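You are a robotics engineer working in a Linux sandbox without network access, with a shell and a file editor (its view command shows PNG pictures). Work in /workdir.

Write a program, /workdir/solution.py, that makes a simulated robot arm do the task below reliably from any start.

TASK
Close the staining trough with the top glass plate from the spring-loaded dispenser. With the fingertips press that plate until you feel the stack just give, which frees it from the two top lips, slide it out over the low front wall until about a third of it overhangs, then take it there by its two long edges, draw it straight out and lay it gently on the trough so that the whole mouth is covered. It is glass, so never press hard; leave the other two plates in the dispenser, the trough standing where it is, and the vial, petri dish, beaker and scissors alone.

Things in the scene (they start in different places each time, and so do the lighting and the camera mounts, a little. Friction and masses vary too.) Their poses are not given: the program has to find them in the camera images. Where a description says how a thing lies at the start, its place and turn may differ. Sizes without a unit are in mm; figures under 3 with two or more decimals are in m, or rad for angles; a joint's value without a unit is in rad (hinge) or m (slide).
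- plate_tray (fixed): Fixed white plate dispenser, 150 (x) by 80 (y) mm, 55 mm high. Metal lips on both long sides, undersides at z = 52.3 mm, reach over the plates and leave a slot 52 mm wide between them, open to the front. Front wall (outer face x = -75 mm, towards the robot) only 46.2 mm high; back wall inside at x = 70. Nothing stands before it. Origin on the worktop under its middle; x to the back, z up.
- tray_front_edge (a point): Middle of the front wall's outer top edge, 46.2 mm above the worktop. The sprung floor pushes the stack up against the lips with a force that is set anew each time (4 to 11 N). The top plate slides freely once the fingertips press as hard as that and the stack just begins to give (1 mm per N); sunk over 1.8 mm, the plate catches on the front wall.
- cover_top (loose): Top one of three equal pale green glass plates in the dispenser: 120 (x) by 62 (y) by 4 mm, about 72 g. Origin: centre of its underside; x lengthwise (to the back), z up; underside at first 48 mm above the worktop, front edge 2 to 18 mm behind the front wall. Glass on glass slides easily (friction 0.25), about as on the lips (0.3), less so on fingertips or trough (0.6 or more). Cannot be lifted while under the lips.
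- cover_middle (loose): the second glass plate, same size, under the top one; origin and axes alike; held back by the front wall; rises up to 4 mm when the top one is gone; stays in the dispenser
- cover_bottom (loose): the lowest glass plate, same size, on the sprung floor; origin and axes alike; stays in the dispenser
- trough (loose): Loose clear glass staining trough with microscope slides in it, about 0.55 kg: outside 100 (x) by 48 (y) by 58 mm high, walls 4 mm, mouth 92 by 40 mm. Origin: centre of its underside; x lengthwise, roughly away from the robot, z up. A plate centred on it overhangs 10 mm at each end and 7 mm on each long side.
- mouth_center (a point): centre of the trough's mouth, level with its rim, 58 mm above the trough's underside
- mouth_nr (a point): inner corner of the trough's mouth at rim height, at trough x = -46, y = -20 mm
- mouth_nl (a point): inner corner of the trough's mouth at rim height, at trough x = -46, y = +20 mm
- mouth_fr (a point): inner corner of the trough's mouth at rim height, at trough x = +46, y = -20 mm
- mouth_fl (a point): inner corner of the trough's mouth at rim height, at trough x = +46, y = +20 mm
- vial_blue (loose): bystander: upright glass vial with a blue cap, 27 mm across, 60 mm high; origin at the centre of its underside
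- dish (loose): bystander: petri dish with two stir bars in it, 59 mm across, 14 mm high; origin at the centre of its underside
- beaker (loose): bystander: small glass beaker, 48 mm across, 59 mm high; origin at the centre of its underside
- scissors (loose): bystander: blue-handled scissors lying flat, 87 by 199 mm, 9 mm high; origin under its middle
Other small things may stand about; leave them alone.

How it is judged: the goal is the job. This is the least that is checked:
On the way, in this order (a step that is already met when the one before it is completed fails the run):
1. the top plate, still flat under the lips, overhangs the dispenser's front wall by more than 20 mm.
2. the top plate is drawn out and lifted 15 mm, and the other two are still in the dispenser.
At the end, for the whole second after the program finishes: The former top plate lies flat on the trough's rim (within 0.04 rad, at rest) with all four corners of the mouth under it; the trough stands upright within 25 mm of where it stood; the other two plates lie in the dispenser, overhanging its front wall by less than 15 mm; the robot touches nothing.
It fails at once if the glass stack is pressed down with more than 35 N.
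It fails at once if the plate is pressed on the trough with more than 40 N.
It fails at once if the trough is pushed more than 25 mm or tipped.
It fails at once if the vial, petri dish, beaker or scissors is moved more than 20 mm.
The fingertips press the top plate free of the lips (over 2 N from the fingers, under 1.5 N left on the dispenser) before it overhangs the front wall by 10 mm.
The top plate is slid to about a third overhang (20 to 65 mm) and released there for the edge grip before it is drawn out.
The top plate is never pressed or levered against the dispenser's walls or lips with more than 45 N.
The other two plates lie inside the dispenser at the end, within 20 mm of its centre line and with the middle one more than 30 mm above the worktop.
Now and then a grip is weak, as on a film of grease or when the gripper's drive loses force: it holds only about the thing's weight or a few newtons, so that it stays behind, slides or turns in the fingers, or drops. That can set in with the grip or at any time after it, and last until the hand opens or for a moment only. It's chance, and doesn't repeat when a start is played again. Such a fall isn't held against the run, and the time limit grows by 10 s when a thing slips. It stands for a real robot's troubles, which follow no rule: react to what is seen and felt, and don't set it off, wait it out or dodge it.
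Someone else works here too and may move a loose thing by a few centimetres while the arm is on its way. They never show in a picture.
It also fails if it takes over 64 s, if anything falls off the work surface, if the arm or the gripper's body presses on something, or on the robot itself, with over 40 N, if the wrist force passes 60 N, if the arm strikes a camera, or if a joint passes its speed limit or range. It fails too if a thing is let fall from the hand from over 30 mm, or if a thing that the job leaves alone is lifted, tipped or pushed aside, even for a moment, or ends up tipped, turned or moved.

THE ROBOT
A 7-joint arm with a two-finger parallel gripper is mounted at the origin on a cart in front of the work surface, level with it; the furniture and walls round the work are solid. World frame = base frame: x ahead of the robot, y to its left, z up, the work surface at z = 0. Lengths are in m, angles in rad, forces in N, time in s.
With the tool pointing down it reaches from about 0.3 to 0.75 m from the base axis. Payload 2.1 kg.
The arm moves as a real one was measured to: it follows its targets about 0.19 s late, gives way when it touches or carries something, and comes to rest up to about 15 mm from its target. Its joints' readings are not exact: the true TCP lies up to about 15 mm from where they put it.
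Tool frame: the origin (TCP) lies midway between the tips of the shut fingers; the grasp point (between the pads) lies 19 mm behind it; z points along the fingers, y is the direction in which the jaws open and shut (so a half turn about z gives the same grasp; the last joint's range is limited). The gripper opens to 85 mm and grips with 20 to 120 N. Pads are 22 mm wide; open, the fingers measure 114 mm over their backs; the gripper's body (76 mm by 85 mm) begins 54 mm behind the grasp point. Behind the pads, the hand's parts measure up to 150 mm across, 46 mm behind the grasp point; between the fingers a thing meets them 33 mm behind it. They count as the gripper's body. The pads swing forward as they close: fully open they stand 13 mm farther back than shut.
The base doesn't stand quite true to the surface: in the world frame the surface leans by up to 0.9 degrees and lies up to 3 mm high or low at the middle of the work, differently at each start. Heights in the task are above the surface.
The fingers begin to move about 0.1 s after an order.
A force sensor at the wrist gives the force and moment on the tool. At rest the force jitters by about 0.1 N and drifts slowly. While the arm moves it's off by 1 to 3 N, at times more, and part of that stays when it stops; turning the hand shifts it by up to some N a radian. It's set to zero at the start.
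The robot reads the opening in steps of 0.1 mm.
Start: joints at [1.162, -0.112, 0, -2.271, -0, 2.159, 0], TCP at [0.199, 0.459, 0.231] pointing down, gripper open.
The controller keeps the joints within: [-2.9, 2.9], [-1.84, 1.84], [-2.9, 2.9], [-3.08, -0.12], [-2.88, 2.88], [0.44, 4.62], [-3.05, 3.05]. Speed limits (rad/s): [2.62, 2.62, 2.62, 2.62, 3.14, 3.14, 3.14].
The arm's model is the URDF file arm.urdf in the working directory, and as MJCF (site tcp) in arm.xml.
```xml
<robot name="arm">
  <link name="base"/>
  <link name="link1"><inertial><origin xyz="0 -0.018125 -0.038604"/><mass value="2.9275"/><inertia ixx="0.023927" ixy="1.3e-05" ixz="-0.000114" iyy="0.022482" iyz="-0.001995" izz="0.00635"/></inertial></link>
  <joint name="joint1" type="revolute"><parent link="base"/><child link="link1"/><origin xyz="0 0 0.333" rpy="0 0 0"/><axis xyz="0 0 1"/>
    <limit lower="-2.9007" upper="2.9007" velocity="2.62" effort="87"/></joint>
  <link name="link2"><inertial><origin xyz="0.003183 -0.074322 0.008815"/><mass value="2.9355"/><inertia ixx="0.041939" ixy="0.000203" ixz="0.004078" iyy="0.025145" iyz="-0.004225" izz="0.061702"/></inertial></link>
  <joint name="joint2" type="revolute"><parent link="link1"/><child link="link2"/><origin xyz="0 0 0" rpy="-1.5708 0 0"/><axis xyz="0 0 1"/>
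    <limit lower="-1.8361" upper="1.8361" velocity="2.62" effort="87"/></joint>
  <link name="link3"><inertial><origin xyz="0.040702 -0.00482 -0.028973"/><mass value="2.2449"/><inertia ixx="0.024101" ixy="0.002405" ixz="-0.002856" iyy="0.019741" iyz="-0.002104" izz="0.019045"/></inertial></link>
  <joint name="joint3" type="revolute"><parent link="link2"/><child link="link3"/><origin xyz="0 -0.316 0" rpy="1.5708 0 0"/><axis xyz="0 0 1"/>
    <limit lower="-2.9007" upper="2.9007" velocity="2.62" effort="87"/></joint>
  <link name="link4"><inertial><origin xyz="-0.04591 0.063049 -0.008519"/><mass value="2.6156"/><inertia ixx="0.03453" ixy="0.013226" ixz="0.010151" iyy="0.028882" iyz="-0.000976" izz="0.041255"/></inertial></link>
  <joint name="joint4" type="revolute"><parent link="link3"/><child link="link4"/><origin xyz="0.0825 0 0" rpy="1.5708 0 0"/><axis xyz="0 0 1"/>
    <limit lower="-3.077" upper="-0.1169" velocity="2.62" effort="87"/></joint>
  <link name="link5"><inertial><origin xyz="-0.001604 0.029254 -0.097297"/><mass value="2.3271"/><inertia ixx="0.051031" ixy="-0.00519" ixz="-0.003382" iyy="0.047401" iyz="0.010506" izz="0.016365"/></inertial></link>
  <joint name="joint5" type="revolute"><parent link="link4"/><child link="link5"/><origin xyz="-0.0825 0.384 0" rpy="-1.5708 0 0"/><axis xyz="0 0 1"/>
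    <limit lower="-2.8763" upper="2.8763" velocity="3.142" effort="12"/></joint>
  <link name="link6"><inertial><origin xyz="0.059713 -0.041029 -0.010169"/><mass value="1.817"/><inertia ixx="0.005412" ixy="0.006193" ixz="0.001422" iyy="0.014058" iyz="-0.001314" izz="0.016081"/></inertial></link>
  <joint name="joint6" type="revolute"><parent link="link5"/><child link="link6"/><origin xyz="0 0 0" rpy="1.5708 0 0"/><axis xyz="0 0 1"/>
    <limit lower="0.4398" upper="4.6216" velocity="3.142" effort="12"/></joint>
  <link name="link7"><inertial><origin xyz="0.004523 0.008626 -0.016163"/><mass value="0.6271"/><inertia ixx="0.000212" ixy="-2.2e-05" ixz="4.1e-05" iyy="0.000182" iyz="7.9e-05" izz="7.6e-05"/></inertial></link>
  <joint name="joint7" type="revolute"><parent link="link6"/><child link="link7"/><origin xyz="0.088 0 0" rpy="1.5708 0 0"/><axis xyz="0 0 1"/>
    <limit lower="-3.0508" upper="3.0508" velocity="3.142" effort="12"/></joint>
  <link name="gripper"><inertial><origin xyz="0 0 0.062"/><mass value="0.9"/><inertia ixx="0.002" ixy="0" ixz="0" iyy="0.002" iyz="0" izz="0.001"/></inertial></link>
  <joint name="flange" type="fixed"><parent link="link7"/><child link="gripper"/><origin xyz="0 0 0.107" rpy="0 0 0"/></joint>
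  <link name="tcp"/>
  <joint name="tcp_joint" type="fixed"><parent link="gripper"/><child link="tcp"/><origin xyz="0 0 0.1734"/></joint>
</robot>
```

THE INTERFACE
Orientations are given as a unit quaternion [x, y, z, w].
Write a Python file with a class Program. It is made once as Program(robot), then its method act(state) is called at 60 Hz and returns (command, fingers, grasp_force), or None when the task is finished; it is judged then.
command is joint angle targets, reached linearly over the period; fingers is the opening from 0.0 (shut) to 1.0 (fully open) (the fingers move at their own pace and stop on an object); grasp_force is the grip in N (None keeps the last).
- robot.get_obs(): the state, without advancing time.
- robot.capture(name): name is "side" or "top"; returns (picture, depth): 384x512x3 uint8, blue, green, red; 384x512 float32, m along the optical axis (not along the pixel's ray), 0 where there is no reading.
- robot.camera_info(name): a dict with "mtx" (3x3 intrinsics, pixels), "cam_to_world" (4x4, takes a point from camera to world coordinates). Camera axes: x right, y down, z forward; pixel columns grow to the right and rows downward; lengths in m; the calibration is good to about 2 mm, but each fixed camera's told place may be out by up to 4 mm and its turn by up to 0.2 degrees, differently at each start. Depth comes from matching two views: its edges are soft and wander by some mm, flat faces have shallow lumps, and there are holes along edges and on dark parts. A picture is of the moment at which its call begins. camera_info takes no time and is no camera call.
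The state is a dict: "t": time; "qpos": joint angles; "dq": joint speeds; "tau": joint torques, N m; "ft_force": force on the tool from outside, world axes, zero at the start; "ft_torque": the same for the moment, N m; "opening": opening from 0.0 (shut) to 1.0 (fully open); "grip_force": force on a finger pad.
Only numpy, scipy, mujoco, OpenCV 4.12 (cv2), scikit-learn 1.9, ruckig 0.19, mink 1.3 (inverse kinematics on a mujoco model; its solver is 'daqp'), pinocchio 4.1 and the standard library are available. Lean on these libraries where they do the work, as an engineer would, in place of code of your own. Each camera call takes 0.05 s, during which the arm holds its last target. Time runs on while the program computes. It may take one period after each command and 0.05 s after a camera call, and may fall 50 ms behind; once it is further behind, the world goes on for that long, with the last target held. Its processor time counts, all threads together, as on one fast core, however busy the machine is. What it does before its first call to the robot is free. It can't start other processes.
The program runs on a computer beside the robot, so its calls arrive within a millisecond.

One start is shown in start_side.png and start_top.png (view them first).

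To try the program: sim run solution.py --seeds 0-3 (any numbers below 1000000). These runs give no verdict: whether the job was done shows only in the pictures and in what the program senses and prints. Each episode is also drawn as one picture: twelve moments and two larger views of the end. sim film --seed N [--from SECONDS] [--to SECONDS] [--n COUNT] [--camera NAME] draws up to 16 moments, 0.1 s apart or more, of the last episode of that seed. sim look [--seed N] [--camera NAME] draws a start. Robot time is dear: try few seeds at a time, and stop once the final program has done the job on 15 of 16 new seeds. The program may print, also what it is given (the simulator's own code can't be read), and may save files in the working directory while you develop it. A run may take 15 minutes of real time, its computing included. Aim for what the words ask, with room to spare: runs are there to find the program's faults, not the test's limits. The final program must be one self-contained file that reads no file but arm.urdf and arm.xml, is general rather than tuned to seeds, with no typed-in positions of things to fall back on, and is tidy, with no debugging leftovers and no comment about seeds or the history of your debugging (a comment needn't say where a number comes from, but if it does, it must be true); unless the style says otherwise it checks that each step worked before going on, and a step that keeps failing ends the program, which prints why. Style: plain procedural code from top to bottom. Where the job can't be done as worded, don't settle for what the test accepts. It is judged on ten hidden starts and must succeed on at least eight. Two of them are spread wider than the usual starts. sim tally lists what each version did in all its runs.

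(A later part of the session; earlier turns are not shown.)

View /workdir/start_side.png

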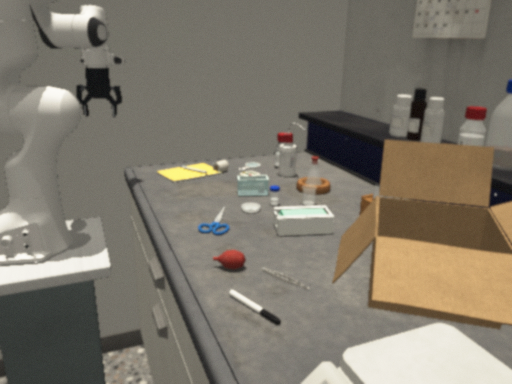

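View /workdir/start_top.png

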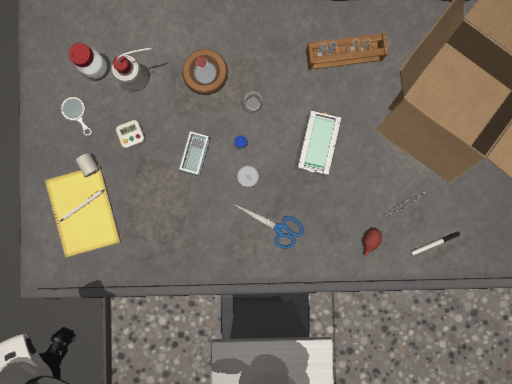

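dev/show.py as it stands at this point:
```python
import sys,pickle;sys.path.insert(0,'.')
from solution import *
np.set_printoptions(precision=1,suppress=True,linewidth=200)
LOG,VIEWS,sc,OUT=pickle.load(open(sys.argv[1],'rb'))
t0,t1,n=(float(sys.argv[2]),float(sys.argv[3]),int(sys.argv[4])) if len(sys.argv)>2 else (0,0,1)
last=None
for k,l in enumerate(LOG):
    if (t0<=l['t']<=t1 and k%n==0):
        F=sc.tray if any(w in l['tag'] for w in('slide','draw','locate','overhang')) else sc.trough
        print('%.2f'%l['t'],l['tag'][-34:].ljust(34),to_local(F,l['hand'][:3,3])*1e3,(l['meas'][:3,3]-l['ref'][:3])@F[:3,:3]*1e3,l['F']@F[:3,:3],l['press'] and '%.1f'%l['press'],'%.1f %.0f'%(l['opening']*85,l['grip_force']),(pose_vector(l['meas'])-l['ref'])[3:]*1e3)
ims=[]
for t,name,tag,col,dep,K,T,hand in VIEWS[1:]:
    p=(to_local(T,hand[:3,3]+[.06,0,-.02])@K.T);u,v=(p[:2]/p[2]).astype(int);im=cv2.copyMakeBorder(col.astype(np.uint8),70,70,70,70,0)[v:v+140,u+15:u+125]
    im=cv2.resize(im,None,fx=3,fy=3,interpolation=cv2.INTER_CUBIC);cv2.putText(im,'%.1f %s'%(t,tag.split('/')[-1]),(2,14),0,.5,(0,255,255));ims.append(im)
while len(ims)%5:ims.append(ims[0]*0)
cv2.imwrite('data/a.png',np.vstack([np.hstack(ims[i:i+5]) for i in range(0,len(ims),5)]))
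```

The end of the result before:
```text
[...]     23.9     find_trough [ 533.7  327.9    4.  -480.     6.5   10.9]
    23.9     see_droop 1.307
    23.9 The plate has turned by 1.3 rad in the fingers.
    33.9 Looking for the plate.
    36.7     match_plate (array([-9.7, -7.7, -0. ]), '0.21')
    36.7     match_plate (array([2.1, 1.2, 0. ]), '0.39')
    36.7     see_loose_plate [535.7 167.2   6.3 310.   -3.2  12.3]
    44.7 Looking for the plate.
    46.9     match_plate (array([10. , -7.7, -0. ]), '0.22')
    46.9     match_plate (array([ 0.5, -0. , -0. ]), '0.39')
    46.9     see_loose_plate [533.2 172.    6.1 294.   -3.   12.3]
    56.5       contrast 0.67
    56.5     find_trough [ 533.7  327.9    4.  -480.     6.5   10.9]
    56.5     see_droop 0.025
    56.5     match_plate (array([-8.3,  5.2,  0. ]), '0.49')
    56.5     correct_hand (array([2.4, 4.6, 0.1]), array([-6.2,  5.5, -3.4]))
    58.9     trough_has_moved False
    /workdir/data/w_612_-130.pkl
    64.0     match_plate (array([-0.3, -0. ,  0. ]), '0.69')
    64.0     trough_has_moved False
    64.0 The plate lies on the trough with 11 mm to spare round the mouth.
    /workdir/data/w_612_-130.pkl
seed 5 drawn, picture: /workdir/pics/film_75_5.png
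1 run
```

```bash
cd /workdir && python dev/show.py data/w_612_-130.pkl 39.5 45 0.2; python dev/show.py data/w_612_-130.pkl 49.5 55 0.2;sim film --seed 5 --from 40.5 --to 45 --n 12 --camera top
```

```text
picture: /workdir/pics/part_7_5.png
Traceback (most recent call last):
  File "/workdir/dev/show.py", line 5, in <module>
    t0,t1,n=(float(sys.argv[2]),float(sys.argv[3]),int(sys.argv[4])) if len(sys.argv)>2 else (0,0,1)
                                                   ~~~^^^^^^^^^^^^^
ValueError: invalid literal for int() with base 10: '0.2'
Traceback (most recent call last):
  File "/workdir/dev/show.py", line 5, in <module>
    t0,t1,n=(float(sys.argv[2]),float(sys.argv[3]),int(sys.argv[4])) if len(sys.argv)>2 else (0,0,1)
                                                   ~~~^^^^^^^^^^^^^
ValueError: invalid literal for int() with base 10: '0.2'
```

```bash
cd /workdir && python dev/show.py data/w_612_-130.pkl 39.5 45 10; echo; python dev/show.py data/w_612_-130.pkl 49.5 54.5 10
```

View /workdir/pics/part_7_5.png

```text
39.61 pick_plate_up/move                 [  58.6 -158.8   79.1] [-0.5 -1.8 17.7] [0.9 1.2 1.9] None 84.9 0 [-1.7  2.1 -0.3]
39.77 pick_plate_up/move                 [  58.2 -159.8   46. ] [-1.1 -2.4 16.5] [-0.3 -0.5  0.8] None 84.9 0 [-1.6  2.4 -0.4]
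39.94 pick_plate_up/move                 [  58.3 -160.2   18.2] [-1.2 -2.6  5.8] [0.2 0.  0.5] None 84.9 0 [-1.3  5.3 -0.2]
40.11 pick_plate_up/settle/wait          [  59.6 -158.9    9.8] [ 0.1 -1.3 -0.9] [ 0.4 -0.2  0.2] None 84.9 0 [-0.8  2.9 -0.4]
40.27 pick_plate_up/settle/wait          [  60.4 -157.7   10.4] [ 0.9 -0.1 -0.3] [0.4 0.  0.8] None 84.9 0 [-0.5 -0.9 -0.4]
40.44 ck_plate_up/lower_until_touch/move [  60.3 -157.4   10.5] [ 0.8  0.3 -0.1] [-0.2 -0.3  0.1] None 84.9 0 [-0.2 -1.4 -0.3]
40.61 ck_plate_up/lower_until_touch/move [  59.9 -157.    10.4] [0.4 0.7 1.7] [-0.2 -0.1  0.2] None 84.9 0 [ 0.  -1.5 -0. ]
40.77 ck_plate_up/lower_until_touch/move [  59.6 -157.2    7.6] [0.1 0.5 2.2] [0.1 0.1 0.3] None 84.9 0 [-0.  -1.8 -0.2]
40.94 ck_plate_up/lower_until_touch/move [  59.5 -157.8    3.6] [-0.1 -0.1  1.5] [-0.2 -0.1  0.5] None 84.9 0 [-0.1 -0.3 -0.4]
41.11 ck_plate_up/lower_until_touch/move [  59.7 -157.9    0. ] [ 0.1 -0.1  1.3] [-0.5 -0.1  0.5] None 84.9 0 [-0.2  0.  -0.6]
41.27 ck_plate_up/lower_until_touch/move [  59.7 -157.7   -3.2] [0.1 0.1 1.4] [-0.1  0.  -0.2] None 84.9 0 [-0.1 -0.1 -0.5]
41.44 ck_plate_up/lower_until_touch/move [  59.6 -157.6   -6.4] [0.  0.3 1.6] [-0.2  0.3  0.2] None 84.9 0 [-0.1 -0.1 -0.4]
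41.61 ck_plate_up/lower_until_touch/move [  59.5 -157.5   -9.6] [-0.1  0.4  1.6] [ 0.1 -0.4  0.1] None 84.9 0 [ 0.  -0.2 -0.4]
41.77 pick_plate_up/wait                 [  59.7 -157.3  -11.3] [0.  0.6 0.2] [-4.1 -3.1  8.1] 3.0 85.1 4 [-1.3 -1.2  0. ]
41.94 pick_plate_up/wait                 [  59.8 -157.2  -11.2] [ 0.1  0.6 -1.8] [-1.6 -1.2  5.1] 3.0 85.1 2 [-1.6 -1.7  0.1]
42.11 pick_plate_up/close_on_plate       [  59.8 -157.2  -11.2] [ 0.2  0.6 -3.8] [-1.8 -1.4  4.9] 3.0 85.1 2 [-1.6 -1.7  0.1]
42.27 pick_plate_up/close_on_plate       [  60.9 -158.1   -9.9] [ 1.4 -0.4 -6.1] [-4.4 -5.   7.9] 3.0 81.8 3 [-4.3 -3.4  0.1]
42.44 pick_plate_up/close_on_plate       [  62.1 -159.6   -8.4] [ 2.5 -1.9 -7.7] [-1.4 -4.3  4. ] 3.0 78.0 2 [-7.9 -2.2  0.5]
42.61 pick_plate_up/close_on_plate       [  63.  -159.1   -7.1] [ 3.3 -1.2 -5.4] [-0.5 -1.6  2. ] 3.0 74.1 1 [-6.5 -2.1  0.2]
42.77 pick_plate_up/close_on_plate       [  63.6 -158.5   -5.9] [ 3.5 -0.3 -4. ] [ 0.4 -2.3  2.7] 3.0 70.3 1 [-5.6 -3.9 -0. ]
42.94 pick_plate_up/close_on_plate       [  64.  -158.    -4.8] [ 3.8  0.4 -2.1] [ 0.6 -1.7  2.1] 3.0 66.6 1 [-5.1 -6.  -0.2]
43.11 pick_plate_up/close_on_plate       [  63.4 -157.1   -3.8] [3.2 1.3 0.5] [ 0.7 -0.9  1.4] 3.0 62.8 1 [-3.  -7.4 -0.3]
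43.27 up/close_on_plate/set_fingers/wait [  62.9 -156.9   -3.1] [2.5 1.7 2.5] [ 1.2 -1.1  1.6] 3.0 60.0 32 [-2.1 -8.1 -0.3]
43.44 up/close_on_plate/set_fingers/wait [  62.3 -156.4   -3.2] [1.8 2.2 3.3] [ 0.2 -0.2  1.9] 3.0 61.0 12 [-0.6 -7.8 -0.3]
43.61 _on_trough/wait_before_trough/move [  60.1 -155.6   -3.7] [-0.4  3.  -0. ] [-0.  -0.2  2.8] None 61.6 3 [ 3.9 -6.1 -0.4]
43.77 _on_trough/wait_before_trough/move [  59.6 -155.4   -1.4] [-0.9  3.1 -2.7] [-0.   0.2 -0.1] None 61.5 1 [ 6.2 -5.7 -0.4]
43.94 _on_trough/wait_before_trough/move [  59.  -154.8   10.3] [ -1.2   3.  -15.4] [ 0.1  0.3 -0.5] None 43.5 0 [ 7.5 -3.6  1.2]
44.11 _on_trough/wait_before_trough/move [  58.2 -152.3   42.3] [ -1.6   4.3 -23.3] [-0.  -0.4 -0. ] None 17.2 0 [ 9.2 -2.8  3. ]
44.27 _on_trough/wait_before_trough/move [  58.  -150.6   84.6] [ -1.4   4.8 -22.7] [-0.2 -0.4  0.2] None 0.0 0 [ 8.6 -3.7  3. ]
44.44 _on_trough/wait_before_trough/move [  56.1 -152.1  125. ] [ -3.    2.3 -17.3] [-0.9 -1.2 -0.5] None 0.0 0 [ 7.3 -0.9  2.4]
44.61 _on_trough/wait_before_trough/move [  56.1 -152.8  153.2] [-2.9  1.  -3.9] [0.3 0.4 1.6] None 0.0 0 [ 5.4 -0.2  1.8]
44.77 go_out_of_view/move                [  55.9 -153.8  159.6] [-3.   0.1  1.4] [ 0.2 -0.1  0.3] None 0.0 0 [4.  0.8 1.5]
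44.94 go_out_of_view/move                [  55.8 -154.2  159.9] [-1.5 -0.6 -4.2] [-0.2  0.  -0.5] None 0.0 0 [1.7 2.4 0.2]

49.62 pick_plate_up/move                 [  53.6 -155.2  102.2] [-0.7 -1.8 17.6] [0.2 1.  0.5] None 84.9 0 [-6.6  2.5  0.5]
49.79 pick_plate_up/move                 [  53.9 -155.3   69.2] [-0.6 -1.6 17.9] [-1.3  0.1  1.1] None 84.9 0 [-5.6  2.   0.4]
49.96 pick_plate_up/move                 [  53.1 -156.7   36.2] [-1.7 -2.6 14.2] [ 0.3 -0.1 -0.7] None 84.9 0 [-4.6  3.8  0.2]
50.12 pick_plate_up/move                 [  53.7 -156.3   13.4] [-1.1 -2.   2.6] [-0.8  0.5 -0.7] None 84.9 0 [-3.4  5.1  0.1]
50.29 pick_plate_up/settle/wait          [  55.  -154.8    9.6] [ 0.2 -0.5 -0.8] [-0.4  0.  -0.2] None 84.9 0 [-2.5  1.6  0. ]
50.46 pick_plate_up/settle/wait          [  55.6 -153.9   10.2] [ 0.8  0.3 -0.2] [-0.3 -0.1  0.2] None 84.9 0 [-1.9 -1.3  0.1]
50.62 ck_plate_up/lower_until_touch/move [  55.5 -153.8   10.2] [0.7 0.4 0.3] [ 0.1 -0.  -0.1] None 84.9 0 [-1.4 -1.5  0. ]
50.79 ck_plate_up/lower_until_touch/move [  55.6 -153.8    9.7] [0.8 0.5 2.3] [0.4 0.2 0.4] None 84.9 0 [-1.1 -2.1  0. ]
50.96 ck_plate_up/lower_until_touch/move [  55.  -154.3    6. ] [ 0.2 -0.   2. ] [ 0.1 -0.  -0.1] None 84.9 0 [-0.8 -1.3 -0.1]
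51.12 ck_plate_up/lower_until_touch/move [  54.8 -154.5    2.1] [-0.  -0.2  1.4] [-0.1 -0.2 -0. ] None 84.9 0 [-0.6 -0.1 -0.1]
51.29 ck_plate_up/lower_until_touch/move [  55.  -154.4   -1.3] [ 0.1 -0.   1.3] [-0.1 -0.2  0.2] None 84.9 0 [-0.5  0.  -0.1]
51.46 ck_plate_up/lower_until_touch/move [  55.  -154.3   -4.5] [0.1 0.1 1.5] [-0.3  0.1 -0.6] None 84.9 0 [-0.4 -0.1 -0.1]
51.62 ck_plate_up/lower_until_touch/move [  55.  -154.3   -7.7] [0.1 0.2 1.6] [-0.   0.2  0.1] None 84.9 0 [-0.3 -0.1 -0.1]
51.79 ck_plate_up/lower_until_touch/move [  54.9 -154.3  -10.9] [0.  0.2 1.7] [-0.1  0.  -0.2] None 84.9 0 [-0.2 -0.2 -0.1]
51.96 pick_plate_up/wait                 [  55.2 -154.1  -11.2] [ 0.3  0.4 -0.7] [-2.1 -1.6  4.1] 3.0 85.1 2 [-1.4 -1.5  0.3]
52.12 pick_plate_up/close_on_plate       [  55.2 -154.   -11.3] [ 0.3  0.4 -2.5] [-1.5 -1.4  5. ] 3.0 85.1 2 [-1.4 -1.6  0.2]
52.29 pick_plate_up/close_on_plate       [  55.5 -154.1  -11. ] [ 0.6  0.3 -4.5] [-1.9 -3.9  7.4] 3.0 84.1 5 [-1.9 -2.1  0.2]
52.46 pick_plate_up/close_on_plate       [  56.9 -155.6   -9.4] [ 2.  -1.2 -6.9] [-3.3 -5.1  7.4] 3.0 80.3 4 [-5.6 -3.7  0.3]
52.62 pick_plate_up/close_on_plate       [  58.  -156.9   -7.9] [ 2.4 -1.9 -7.3] [-0.3 -3.4  2.4] 3.0 76.5 1 [-8.6 -1.3  0.5]
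52.79 pick_plate_up/close_on_plate       [  58.8 -156.1   -6.8] [ 3.  -0.9 -5. ] [ 0.1 -3.4  3.3] 3.0 72.7 2 [-4.2 -1.3 -0.1]
52.96 pick_plate_up/close_on_plate       [  59.4 -155.9   -5.6] [ 2.9  0.2 -4. ] [ 0.5 -3.6  3.3] 3.0 68.9 2 [-1.5 -3.2 -0.8]
53.12 pick_plate_up/close_on_plate       [  59.9 -155.3   -4.5] [ 2.9  1.2 -1.8] [ 0.7 -2.1  1.9] 3.0 65.0 1 [ 1.1 -5.3 -1.3]
53.29 pick_plate_up/close_on_plate       [  59.9 -155.3   -3.5] [2.8 1.3 0.7] [ 1.2 -1.   1.5] 3.0 61.3 8 [ 2.8 -6.4 -1.7]
53.46 up/close_on_plate/set_fingers/wait [  59.7 -155.4   -3.1] [2.6 1.3 2.8] [ 1.6 -0.3  1.5] 3.0 60.0 32 [ 3.2 -6.7 -1.8]
53.62 _on_trough/wait_before_trough/move [  59.6 -155.4   -3.2] [ 2.4  1.4 -0. ] [ 1.7 -0.6  2. ] None 60.0 32 [ 2.7 -6.7 -1.5]
53.79 _on_trough/wait_before_trough/move [  58.5 -154.9   -1. ] [ 1.2  1.8 -2.8] [ 0.5 -0.1 -0.6] None 60.0 32 [ 4.3 -6.3 -1. ]
53.96 _on_trough/wait_before_trough/move [  55.8 -153.3    9.7] [ -1.7   2.9 -16.5] [ 0.4 -0.8 -2.6] None 60.0 33 [ 7.5 -3.3  0.9]
54.12 _on_trough/wait_before_trough/move [  55.2 -151.    41.2] [ -2.7   4.5 -24.9] [ 0.2 -0.5 -0.7] None 60.0 33 [ 5.9 -1.9  4.4]
54.29 _on_trough/wait_before_trough/move [  55.1 -148.7   83.7] [ -3.1   6.  -24. ] [ 1.2 -0.1 -1.5] None 60.0 33 [ 5.3 -3.1  6. ]
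54.46 _on_trough/wait_before_trough/move [  54.1 -150.8  124.3] [ -4.3   3.2 -18.3] [ 1.3  0.6 -0.4] None 60.0 33 [ 3.9 -0.1  5.5]
```

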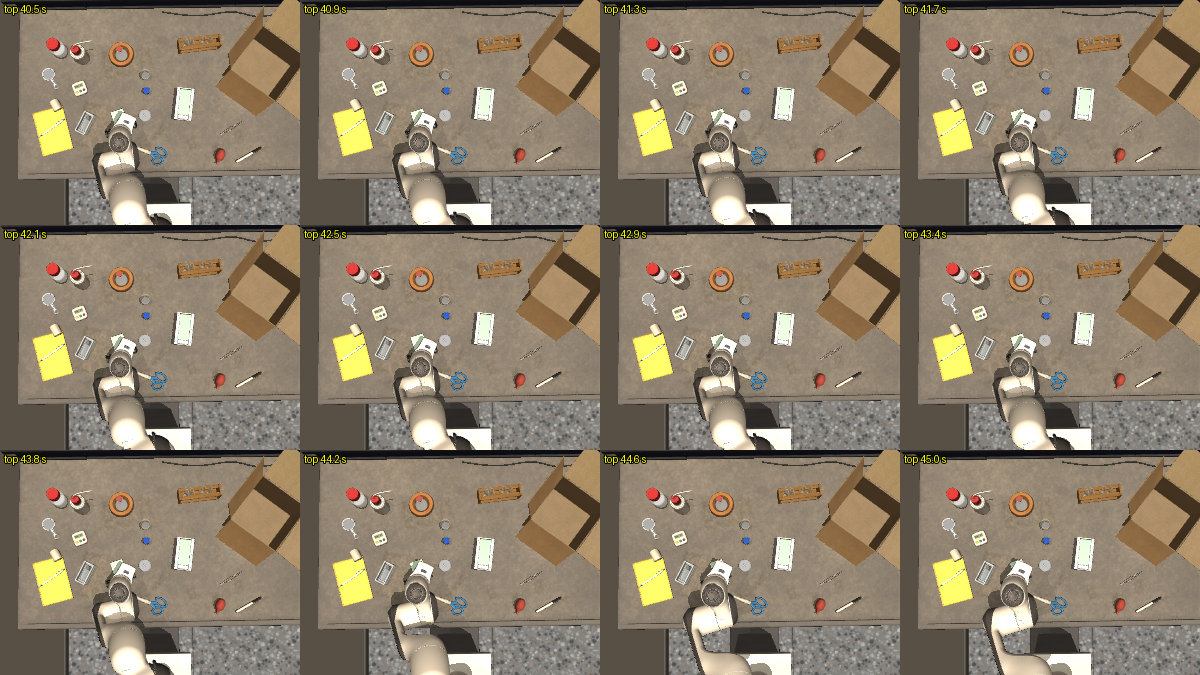

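```bash
cd /workdir && sed -n 38,50p solution.py && md5sum solution.py && sim run solution.py --seeds 100-103
```

```text

# The plan.
OVERHANG = 0.042
TILT = 0.22                     # the hand's lean at work; more would bring the wrist near its singularity
PRESS_AT = 0.006                # near the tray's middle, where the stack sinks without rocking
GRIP_FROM_EDGE = 0.021
GRIP_FROM_WALL = 0.022
CARRY_HEIGHT = 0.175            # clears the trough, vial and beaker even if the plate swings down in the fingers
NEAREST = 0.32                  # least distance of the hand from the base axis
WAIT_BEFORE_TROUGH = 0.165      # distance of the hand from the trough's centre for the last look

# Approximate model of the arm's own servo, used to make up for its lag and friction.
JOINT_STIFFNESS = np.diag([38.0, 35.0, 40.0, 35.0, 33.0, 25.0, 10.0])
d53006a5281bf985b7d2bd727e2a7ef7  solution.py
seed 100: ran (33.25 s, 0.5 s of it while the program computed)
  peaks (forces smoothed over 0.04 s; joint_speed as a share of its limit): {'wrist_N': 9.32, 'joint_speed': 0.54}
  printed:
    The stack gives at 8.3 N.
    The plate overhangs by 44 mm.
    The plate lies on the trough with 8 mm to spare round the mouth.
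seed 101: ran (33.89 s, 0.91 s of it while the program computed)
  peaks (forces smoothed over 0.04 s; joint_speed as a share of its limit): {'wrist_N': 12.45, 'joint_speed': 0.42}
  printed:
    The stack gives at 11.1 N.
    The plate overhangs by 47 mm.
    The plate lies on the trough with 7 mm to spare round the mouth.
seed 102: ran (32.19 s, 0.62 s of it while the program computed)
  peaks (forces smoothed over 0.04 s; joint_speed as a share of its limit): {'wrist_N': 7.47, 'joint_speed': 0.43}
  printed:
    The stack gives at 6.7 N.
    The plate overhangs by 48 mm.
    The plate lies on the trough with 9 mm to spare round the mouth.
seed 103: ran (32.43 s, 0.8 s of it while the program computed)
  peaks (forces smoothed over 0.04 s; joint_speed as a share of its limit): {'wrist_N': 10.16, 'joint_speed': 0.52}
  printed:
    The stack gives at 9.0 N.
    The plate overhangs by 52 mm.
    The plate lies on the trough with 7 mm to spare round the mouth.
seed 100 drawn, picture: /workdir/pics/film_79_100.png
seed 101 drawn, picture: /workdir/pics/film_79_101.png
seed 102 drawn, picture: /workdir/pics/film_79_102.png
seed 103 drawn, picture: /workdir/pics/film_79_103.png
4 run
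```

```bash
cd /workdir && cat > dev/ends.py <<'E'
import sys,glob,cv2,numpy as np,os
ims=[]
for s in sys.argv[1:]:
    f=max(glob.glob(f'pics/film_*_{s}.png'),key=os.path.getmtime);im=cv2.imread(f)[675:]
    a=np.hstack([im[100:370,30:480],im[150:330,780:1080].repeat(3,0).repeat(3,1)[::2,::2]]);a=cv2.resize(a,None,fx=1.5,fy=1.5,interpolation=cv2.INTER_CUBIC)
    cv2.putText(a,s,(5,25),0,1,(0,255,255),2);ims.append(a)
cv2.imwrite('data/ends.png',np.vstack(ims))
E
python dev/ends.py 100 101 102 103; sim run solution.py --seeds 104-107
```

View /workdir/data/ends.png

```text
seed 104: ran (34.11 s, 0.54 s of it while the program computed)
  peaks (forces smoothed over 0.04 s; joint_speed as a share of its limit): {'wrist_N': 11.79, 'joint_speed': 0.41}
  printed:
    The stack gives at 11.0 N.
    The plate overhangs by 48 mm.
    The plate lies on the trough with 10 mm to spare round the mouth.
seed 105: ran (32.17 s, 0.57 s of it while the program computed)
  peaks (forces smoothed over 0.04 s; joint_speed as a share of its limit): {'wrist_N': 10.28, 'joint_speed': 0.39}
  printed:
    The stack gives at 9.3 N.
    The plate overhangs by 43 mm.
    The plate lies on the trough with 10 mm to spare round the mouth.
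seed 106: ran (32.42 s, 0.59 s of it while the program computed)
  peaks (forces smoothed over 0.04 s; joint_speed as a share of its limit): {'wrist_N': 6.95, 'joint_speed': 0.39}
  printed:
    The stack gives at 6.3 N.
    The plate overhangs by 45 mm.
    The plate lies on the trough with 7 mm to spare round the mouth.
seed 107: ran (32.04 s, 0.64 s of it while the program computed)
  peaks (forces smoothed over 0.04 s; joint_speed as a share of its limit): {'wrist_N': 8.78, 'joint_speed': 0.39}
  printed:
    The stack gives at 8.0 N.
    The plate overhangs by 46 mm.
    The plate lies on the trough with 10 mm to spare round the mouth.
seed 104 drawn, picture: /workdir/pics/film_83_104.png
seed 105 drawn, picture: /workdir/pics/film_83_105.png
seed 106 drawn, picture: /workdir/pics/film_83_106.png
seed 107 drawn, picture: /workdir/pics/film_83_107.png
4 run
```

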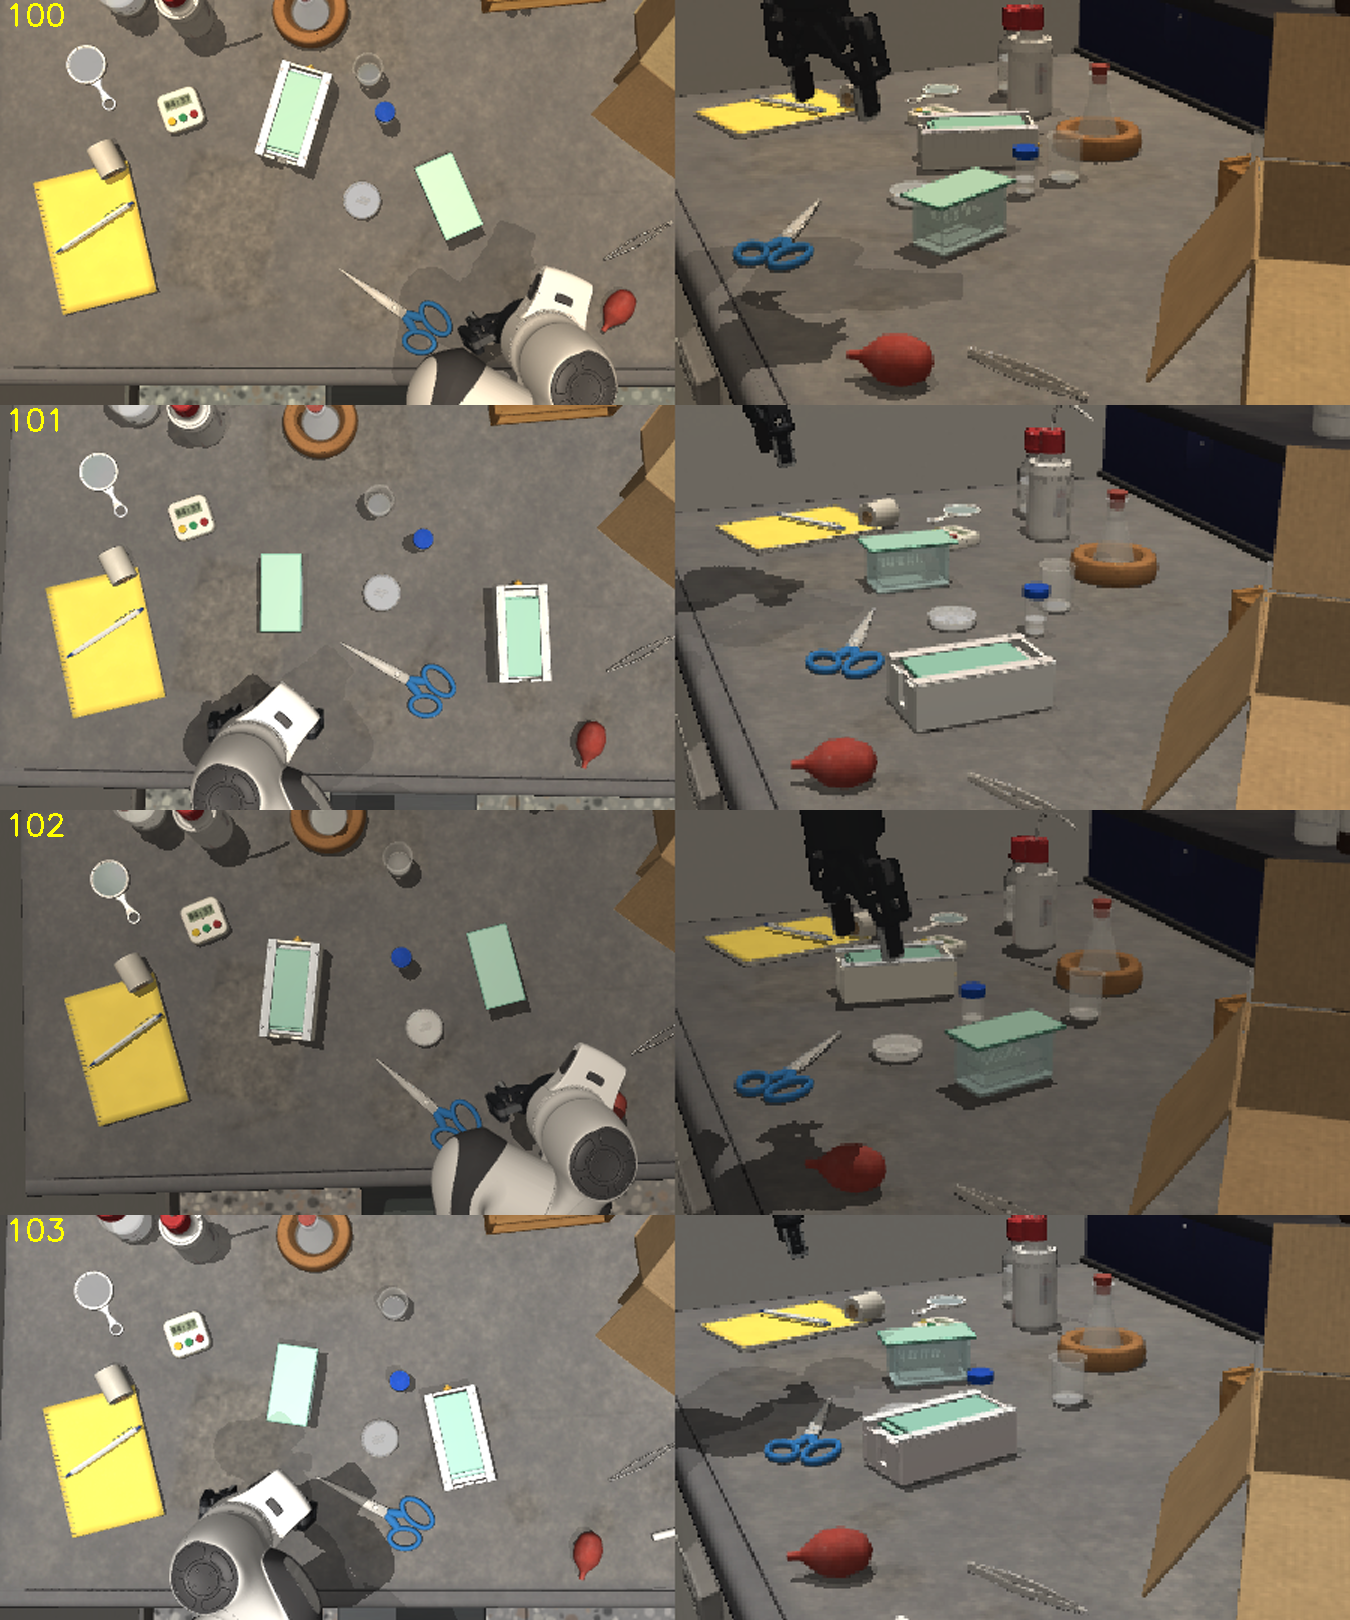

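```bash
cd /workdir && python dev/ends.py 104 105 106 107; sim run solution.py --seeds 108-111
```

View /workdir/data/ends.png

```text
seed 108: ran (33.15 s, 0.62 s of it while the program computed)
  peaks (forces smoothed over 0.04 s; joint_speed as a share of its limit): {'wrist_N': 12.18, 'joint_speed': 0.4}
  printed:
    The stack gives at 11.5 N.
    The plate overhangs by 48 mm.
    The plate lies on the trough with 9 mm to spare round the mouth.
seed 109: ran (33.23 s, 0.58 s of it while the program computed)
  peaks (forces smoothed over 0.04 s; joint_speed as a share of its limit): {'wrist_N': 12.67, 'joint_speed': 0.46}
  printed:
    The stack gives at 12.0 N.
    The plate overhangs by 45 mm.
    The plate lies on the trough with 10 mm to spare round the mouth.
seed 110: ran (37.67 s, 0.67 s of it while the program computed)
  peaks (forces smoothed over 0.04 s; joint_speed as a share of its limit): {'wrist_N': 9.51, 'joint_speed': 0.4}
  printed:
    The stack gives at 8.5 N.
    The plate overhangs by 40 mm.
    The plate did not come with the fingers.
    The plate overhangs by 40 mm.
    The plate lies on the trough with 10 mm to spare round the mouth.
seed 111: ran (38.13 s, 0.67 s of it while the program computed)
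  peaks (forces smoothed over 0.04 s; joint_speed as a share of its limit): {'wrist_N': 7.88, 'joint_speed': 0.52}
  printed:
    The stack gives at 7.2 N.
    The plate overhangs by 42 mm.
    The plate did not come with the fingers.
    The plate overhangs by 42 mm.
    The plate lies on the trough with 10 mm to spare round the mouth.
seed 108 drawn, picture: /workdir/pics/film_87_108.png
seed 109 drawn, picture: /workdir/pics/film_87_109.png
seed 110 drawn, picture: /workdir/pics/film_87_110.png
seed 111 drawn, picture: /workdir/pics/film_87_111.png
4 run
```

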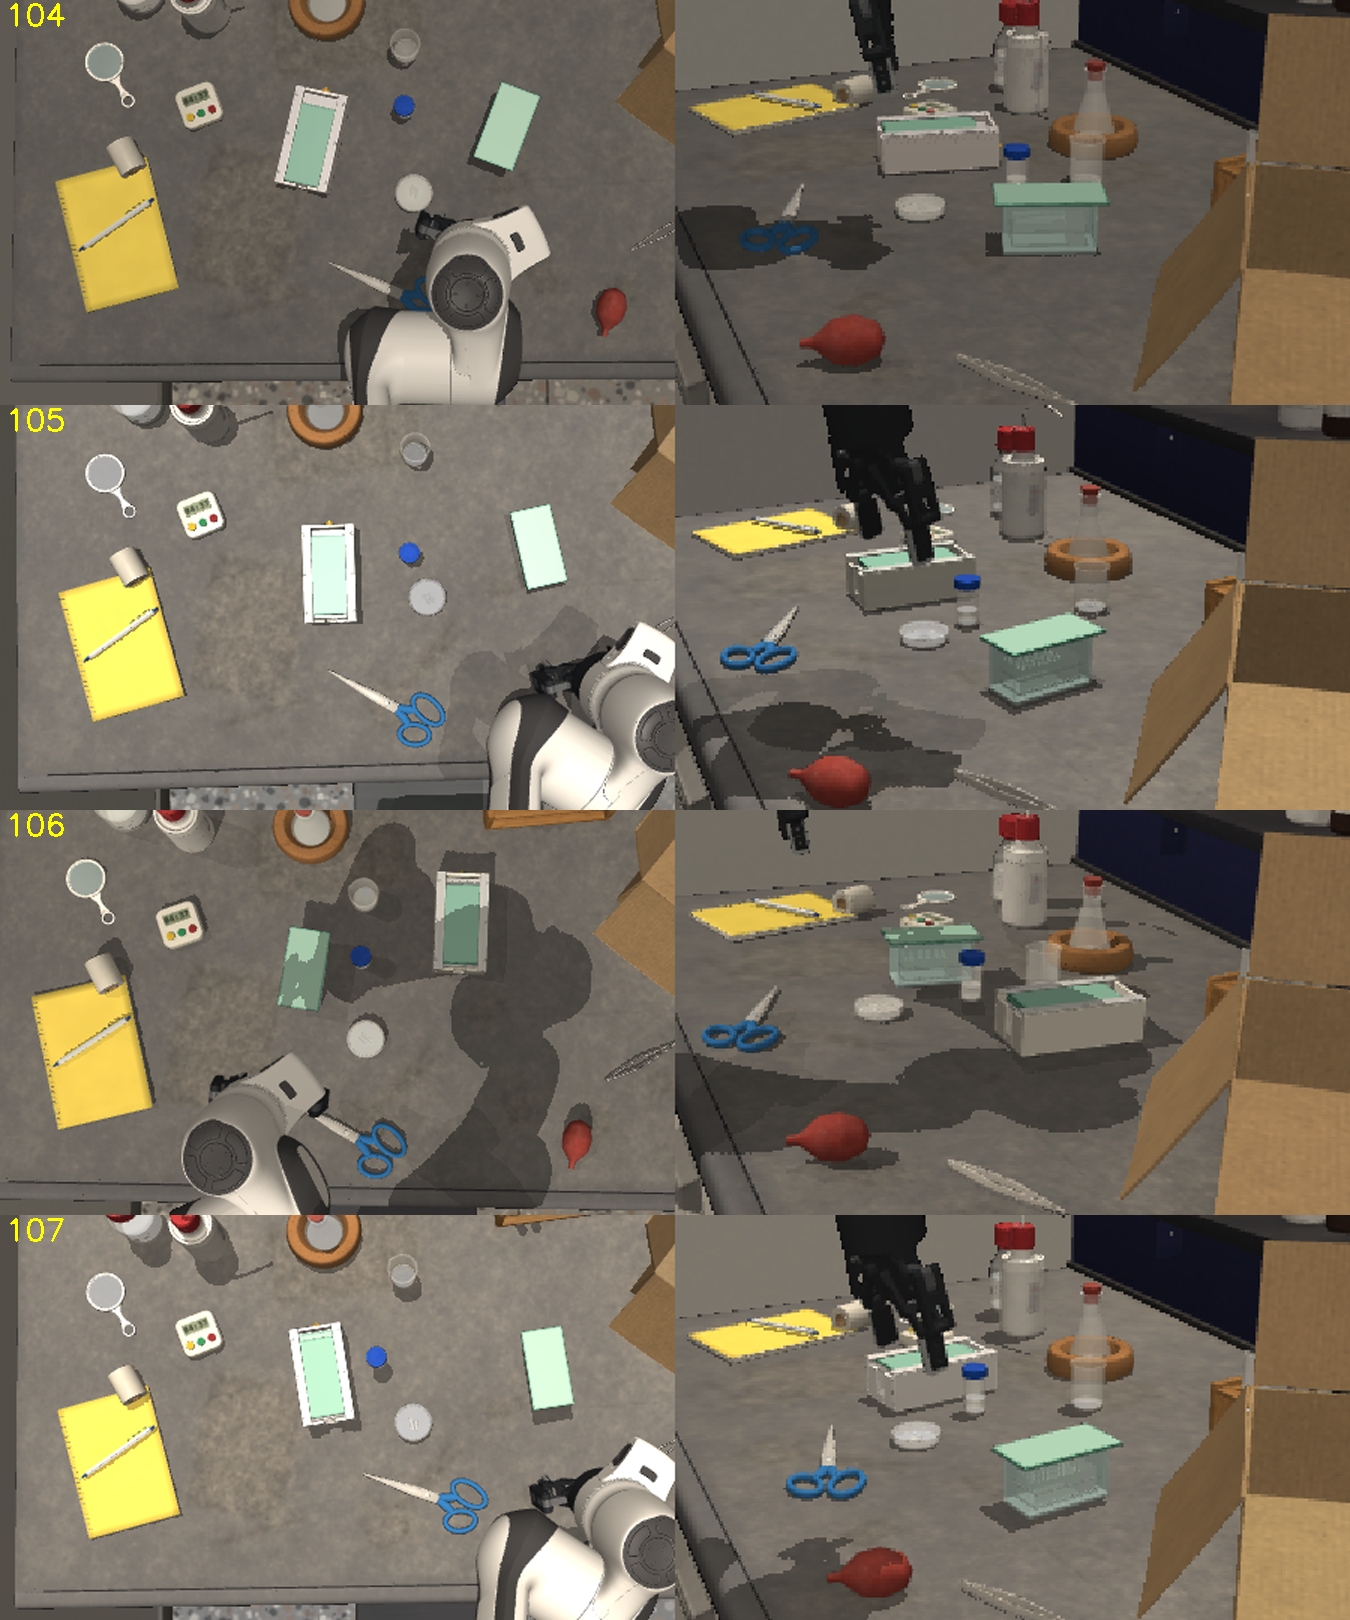

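```bash
cd /workdir && python dev/ends.py 108 109 110 111; sim run solution.py --seeds 112-115
```

View /workdir/data/ends.png

```text
seed 112: ran (33.03 s, 0.7 s of it while the program computed)
  peaks (forces smoothed over 0.04 s; joint_speed as a share of its limit): {'wrist_N': 11.11, 'joint_speed': 0.45}
  printed:
    The stack gives at 10.6 N.
    The plate overhangs by 38 mm.
    The plate lies on the trough with 9 mm to spare round the mouth.
seed 113: ran (32.49 s, 0.62 s of it while the program computed)
  peaks (forces smoothed over 0.04 s; joint_speed as a share of its limit): {'wrist_N': 12.39, 'joint_speed': 0.42}
  printed:
    The stack gives at 11.4 N.
    The plate overhangs by 38 mm.
    The plate lies on the trough with 9 mm to spare round the mouth.
seed 114: ran (39.94 s, 0.62 s of it while the program computed)
  peaks (forces smoothed over 0.04 s; joint_speed as a share of its limit): {'wrist_N': 11.8, 'joint_speed': 0.52}
  printed:
    The stack gives at 9.9 N.
    The plate overhangs by 50 mm.
    The plate did not come with the fingers.
    The plate overhangs by 50 mm.
    The plate lies on the trough with 10 mm to spare round the mouth.
seed 115: ran (39.97 s, 0.68 s of it while the program computed)
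  peaks (forces smoothed over 0.04 s; joint_speed as a share of its limit): {'wrist_N': 8.42, 'joint_speed': 0.45}
  printed:
    The stack gives at 7.6 N.
    The plate overhangs by 38 mm.
    The plate did not come with the fingers.
    The plate overhangs by 38 mm.
    The plate lies on the trough with 10 mm to spare round the mouth.
seed 112 drawn, picture: /workdir/pics/film_91_112.png
seed 113 drawn, picture: /workdir/pics/film_91_113.png
seed 114 drawn, picture: /workdir/pics/film_91_114.png
seed 115 drawn, picture: /workdir/pics/film_91_115.png
4 run
```

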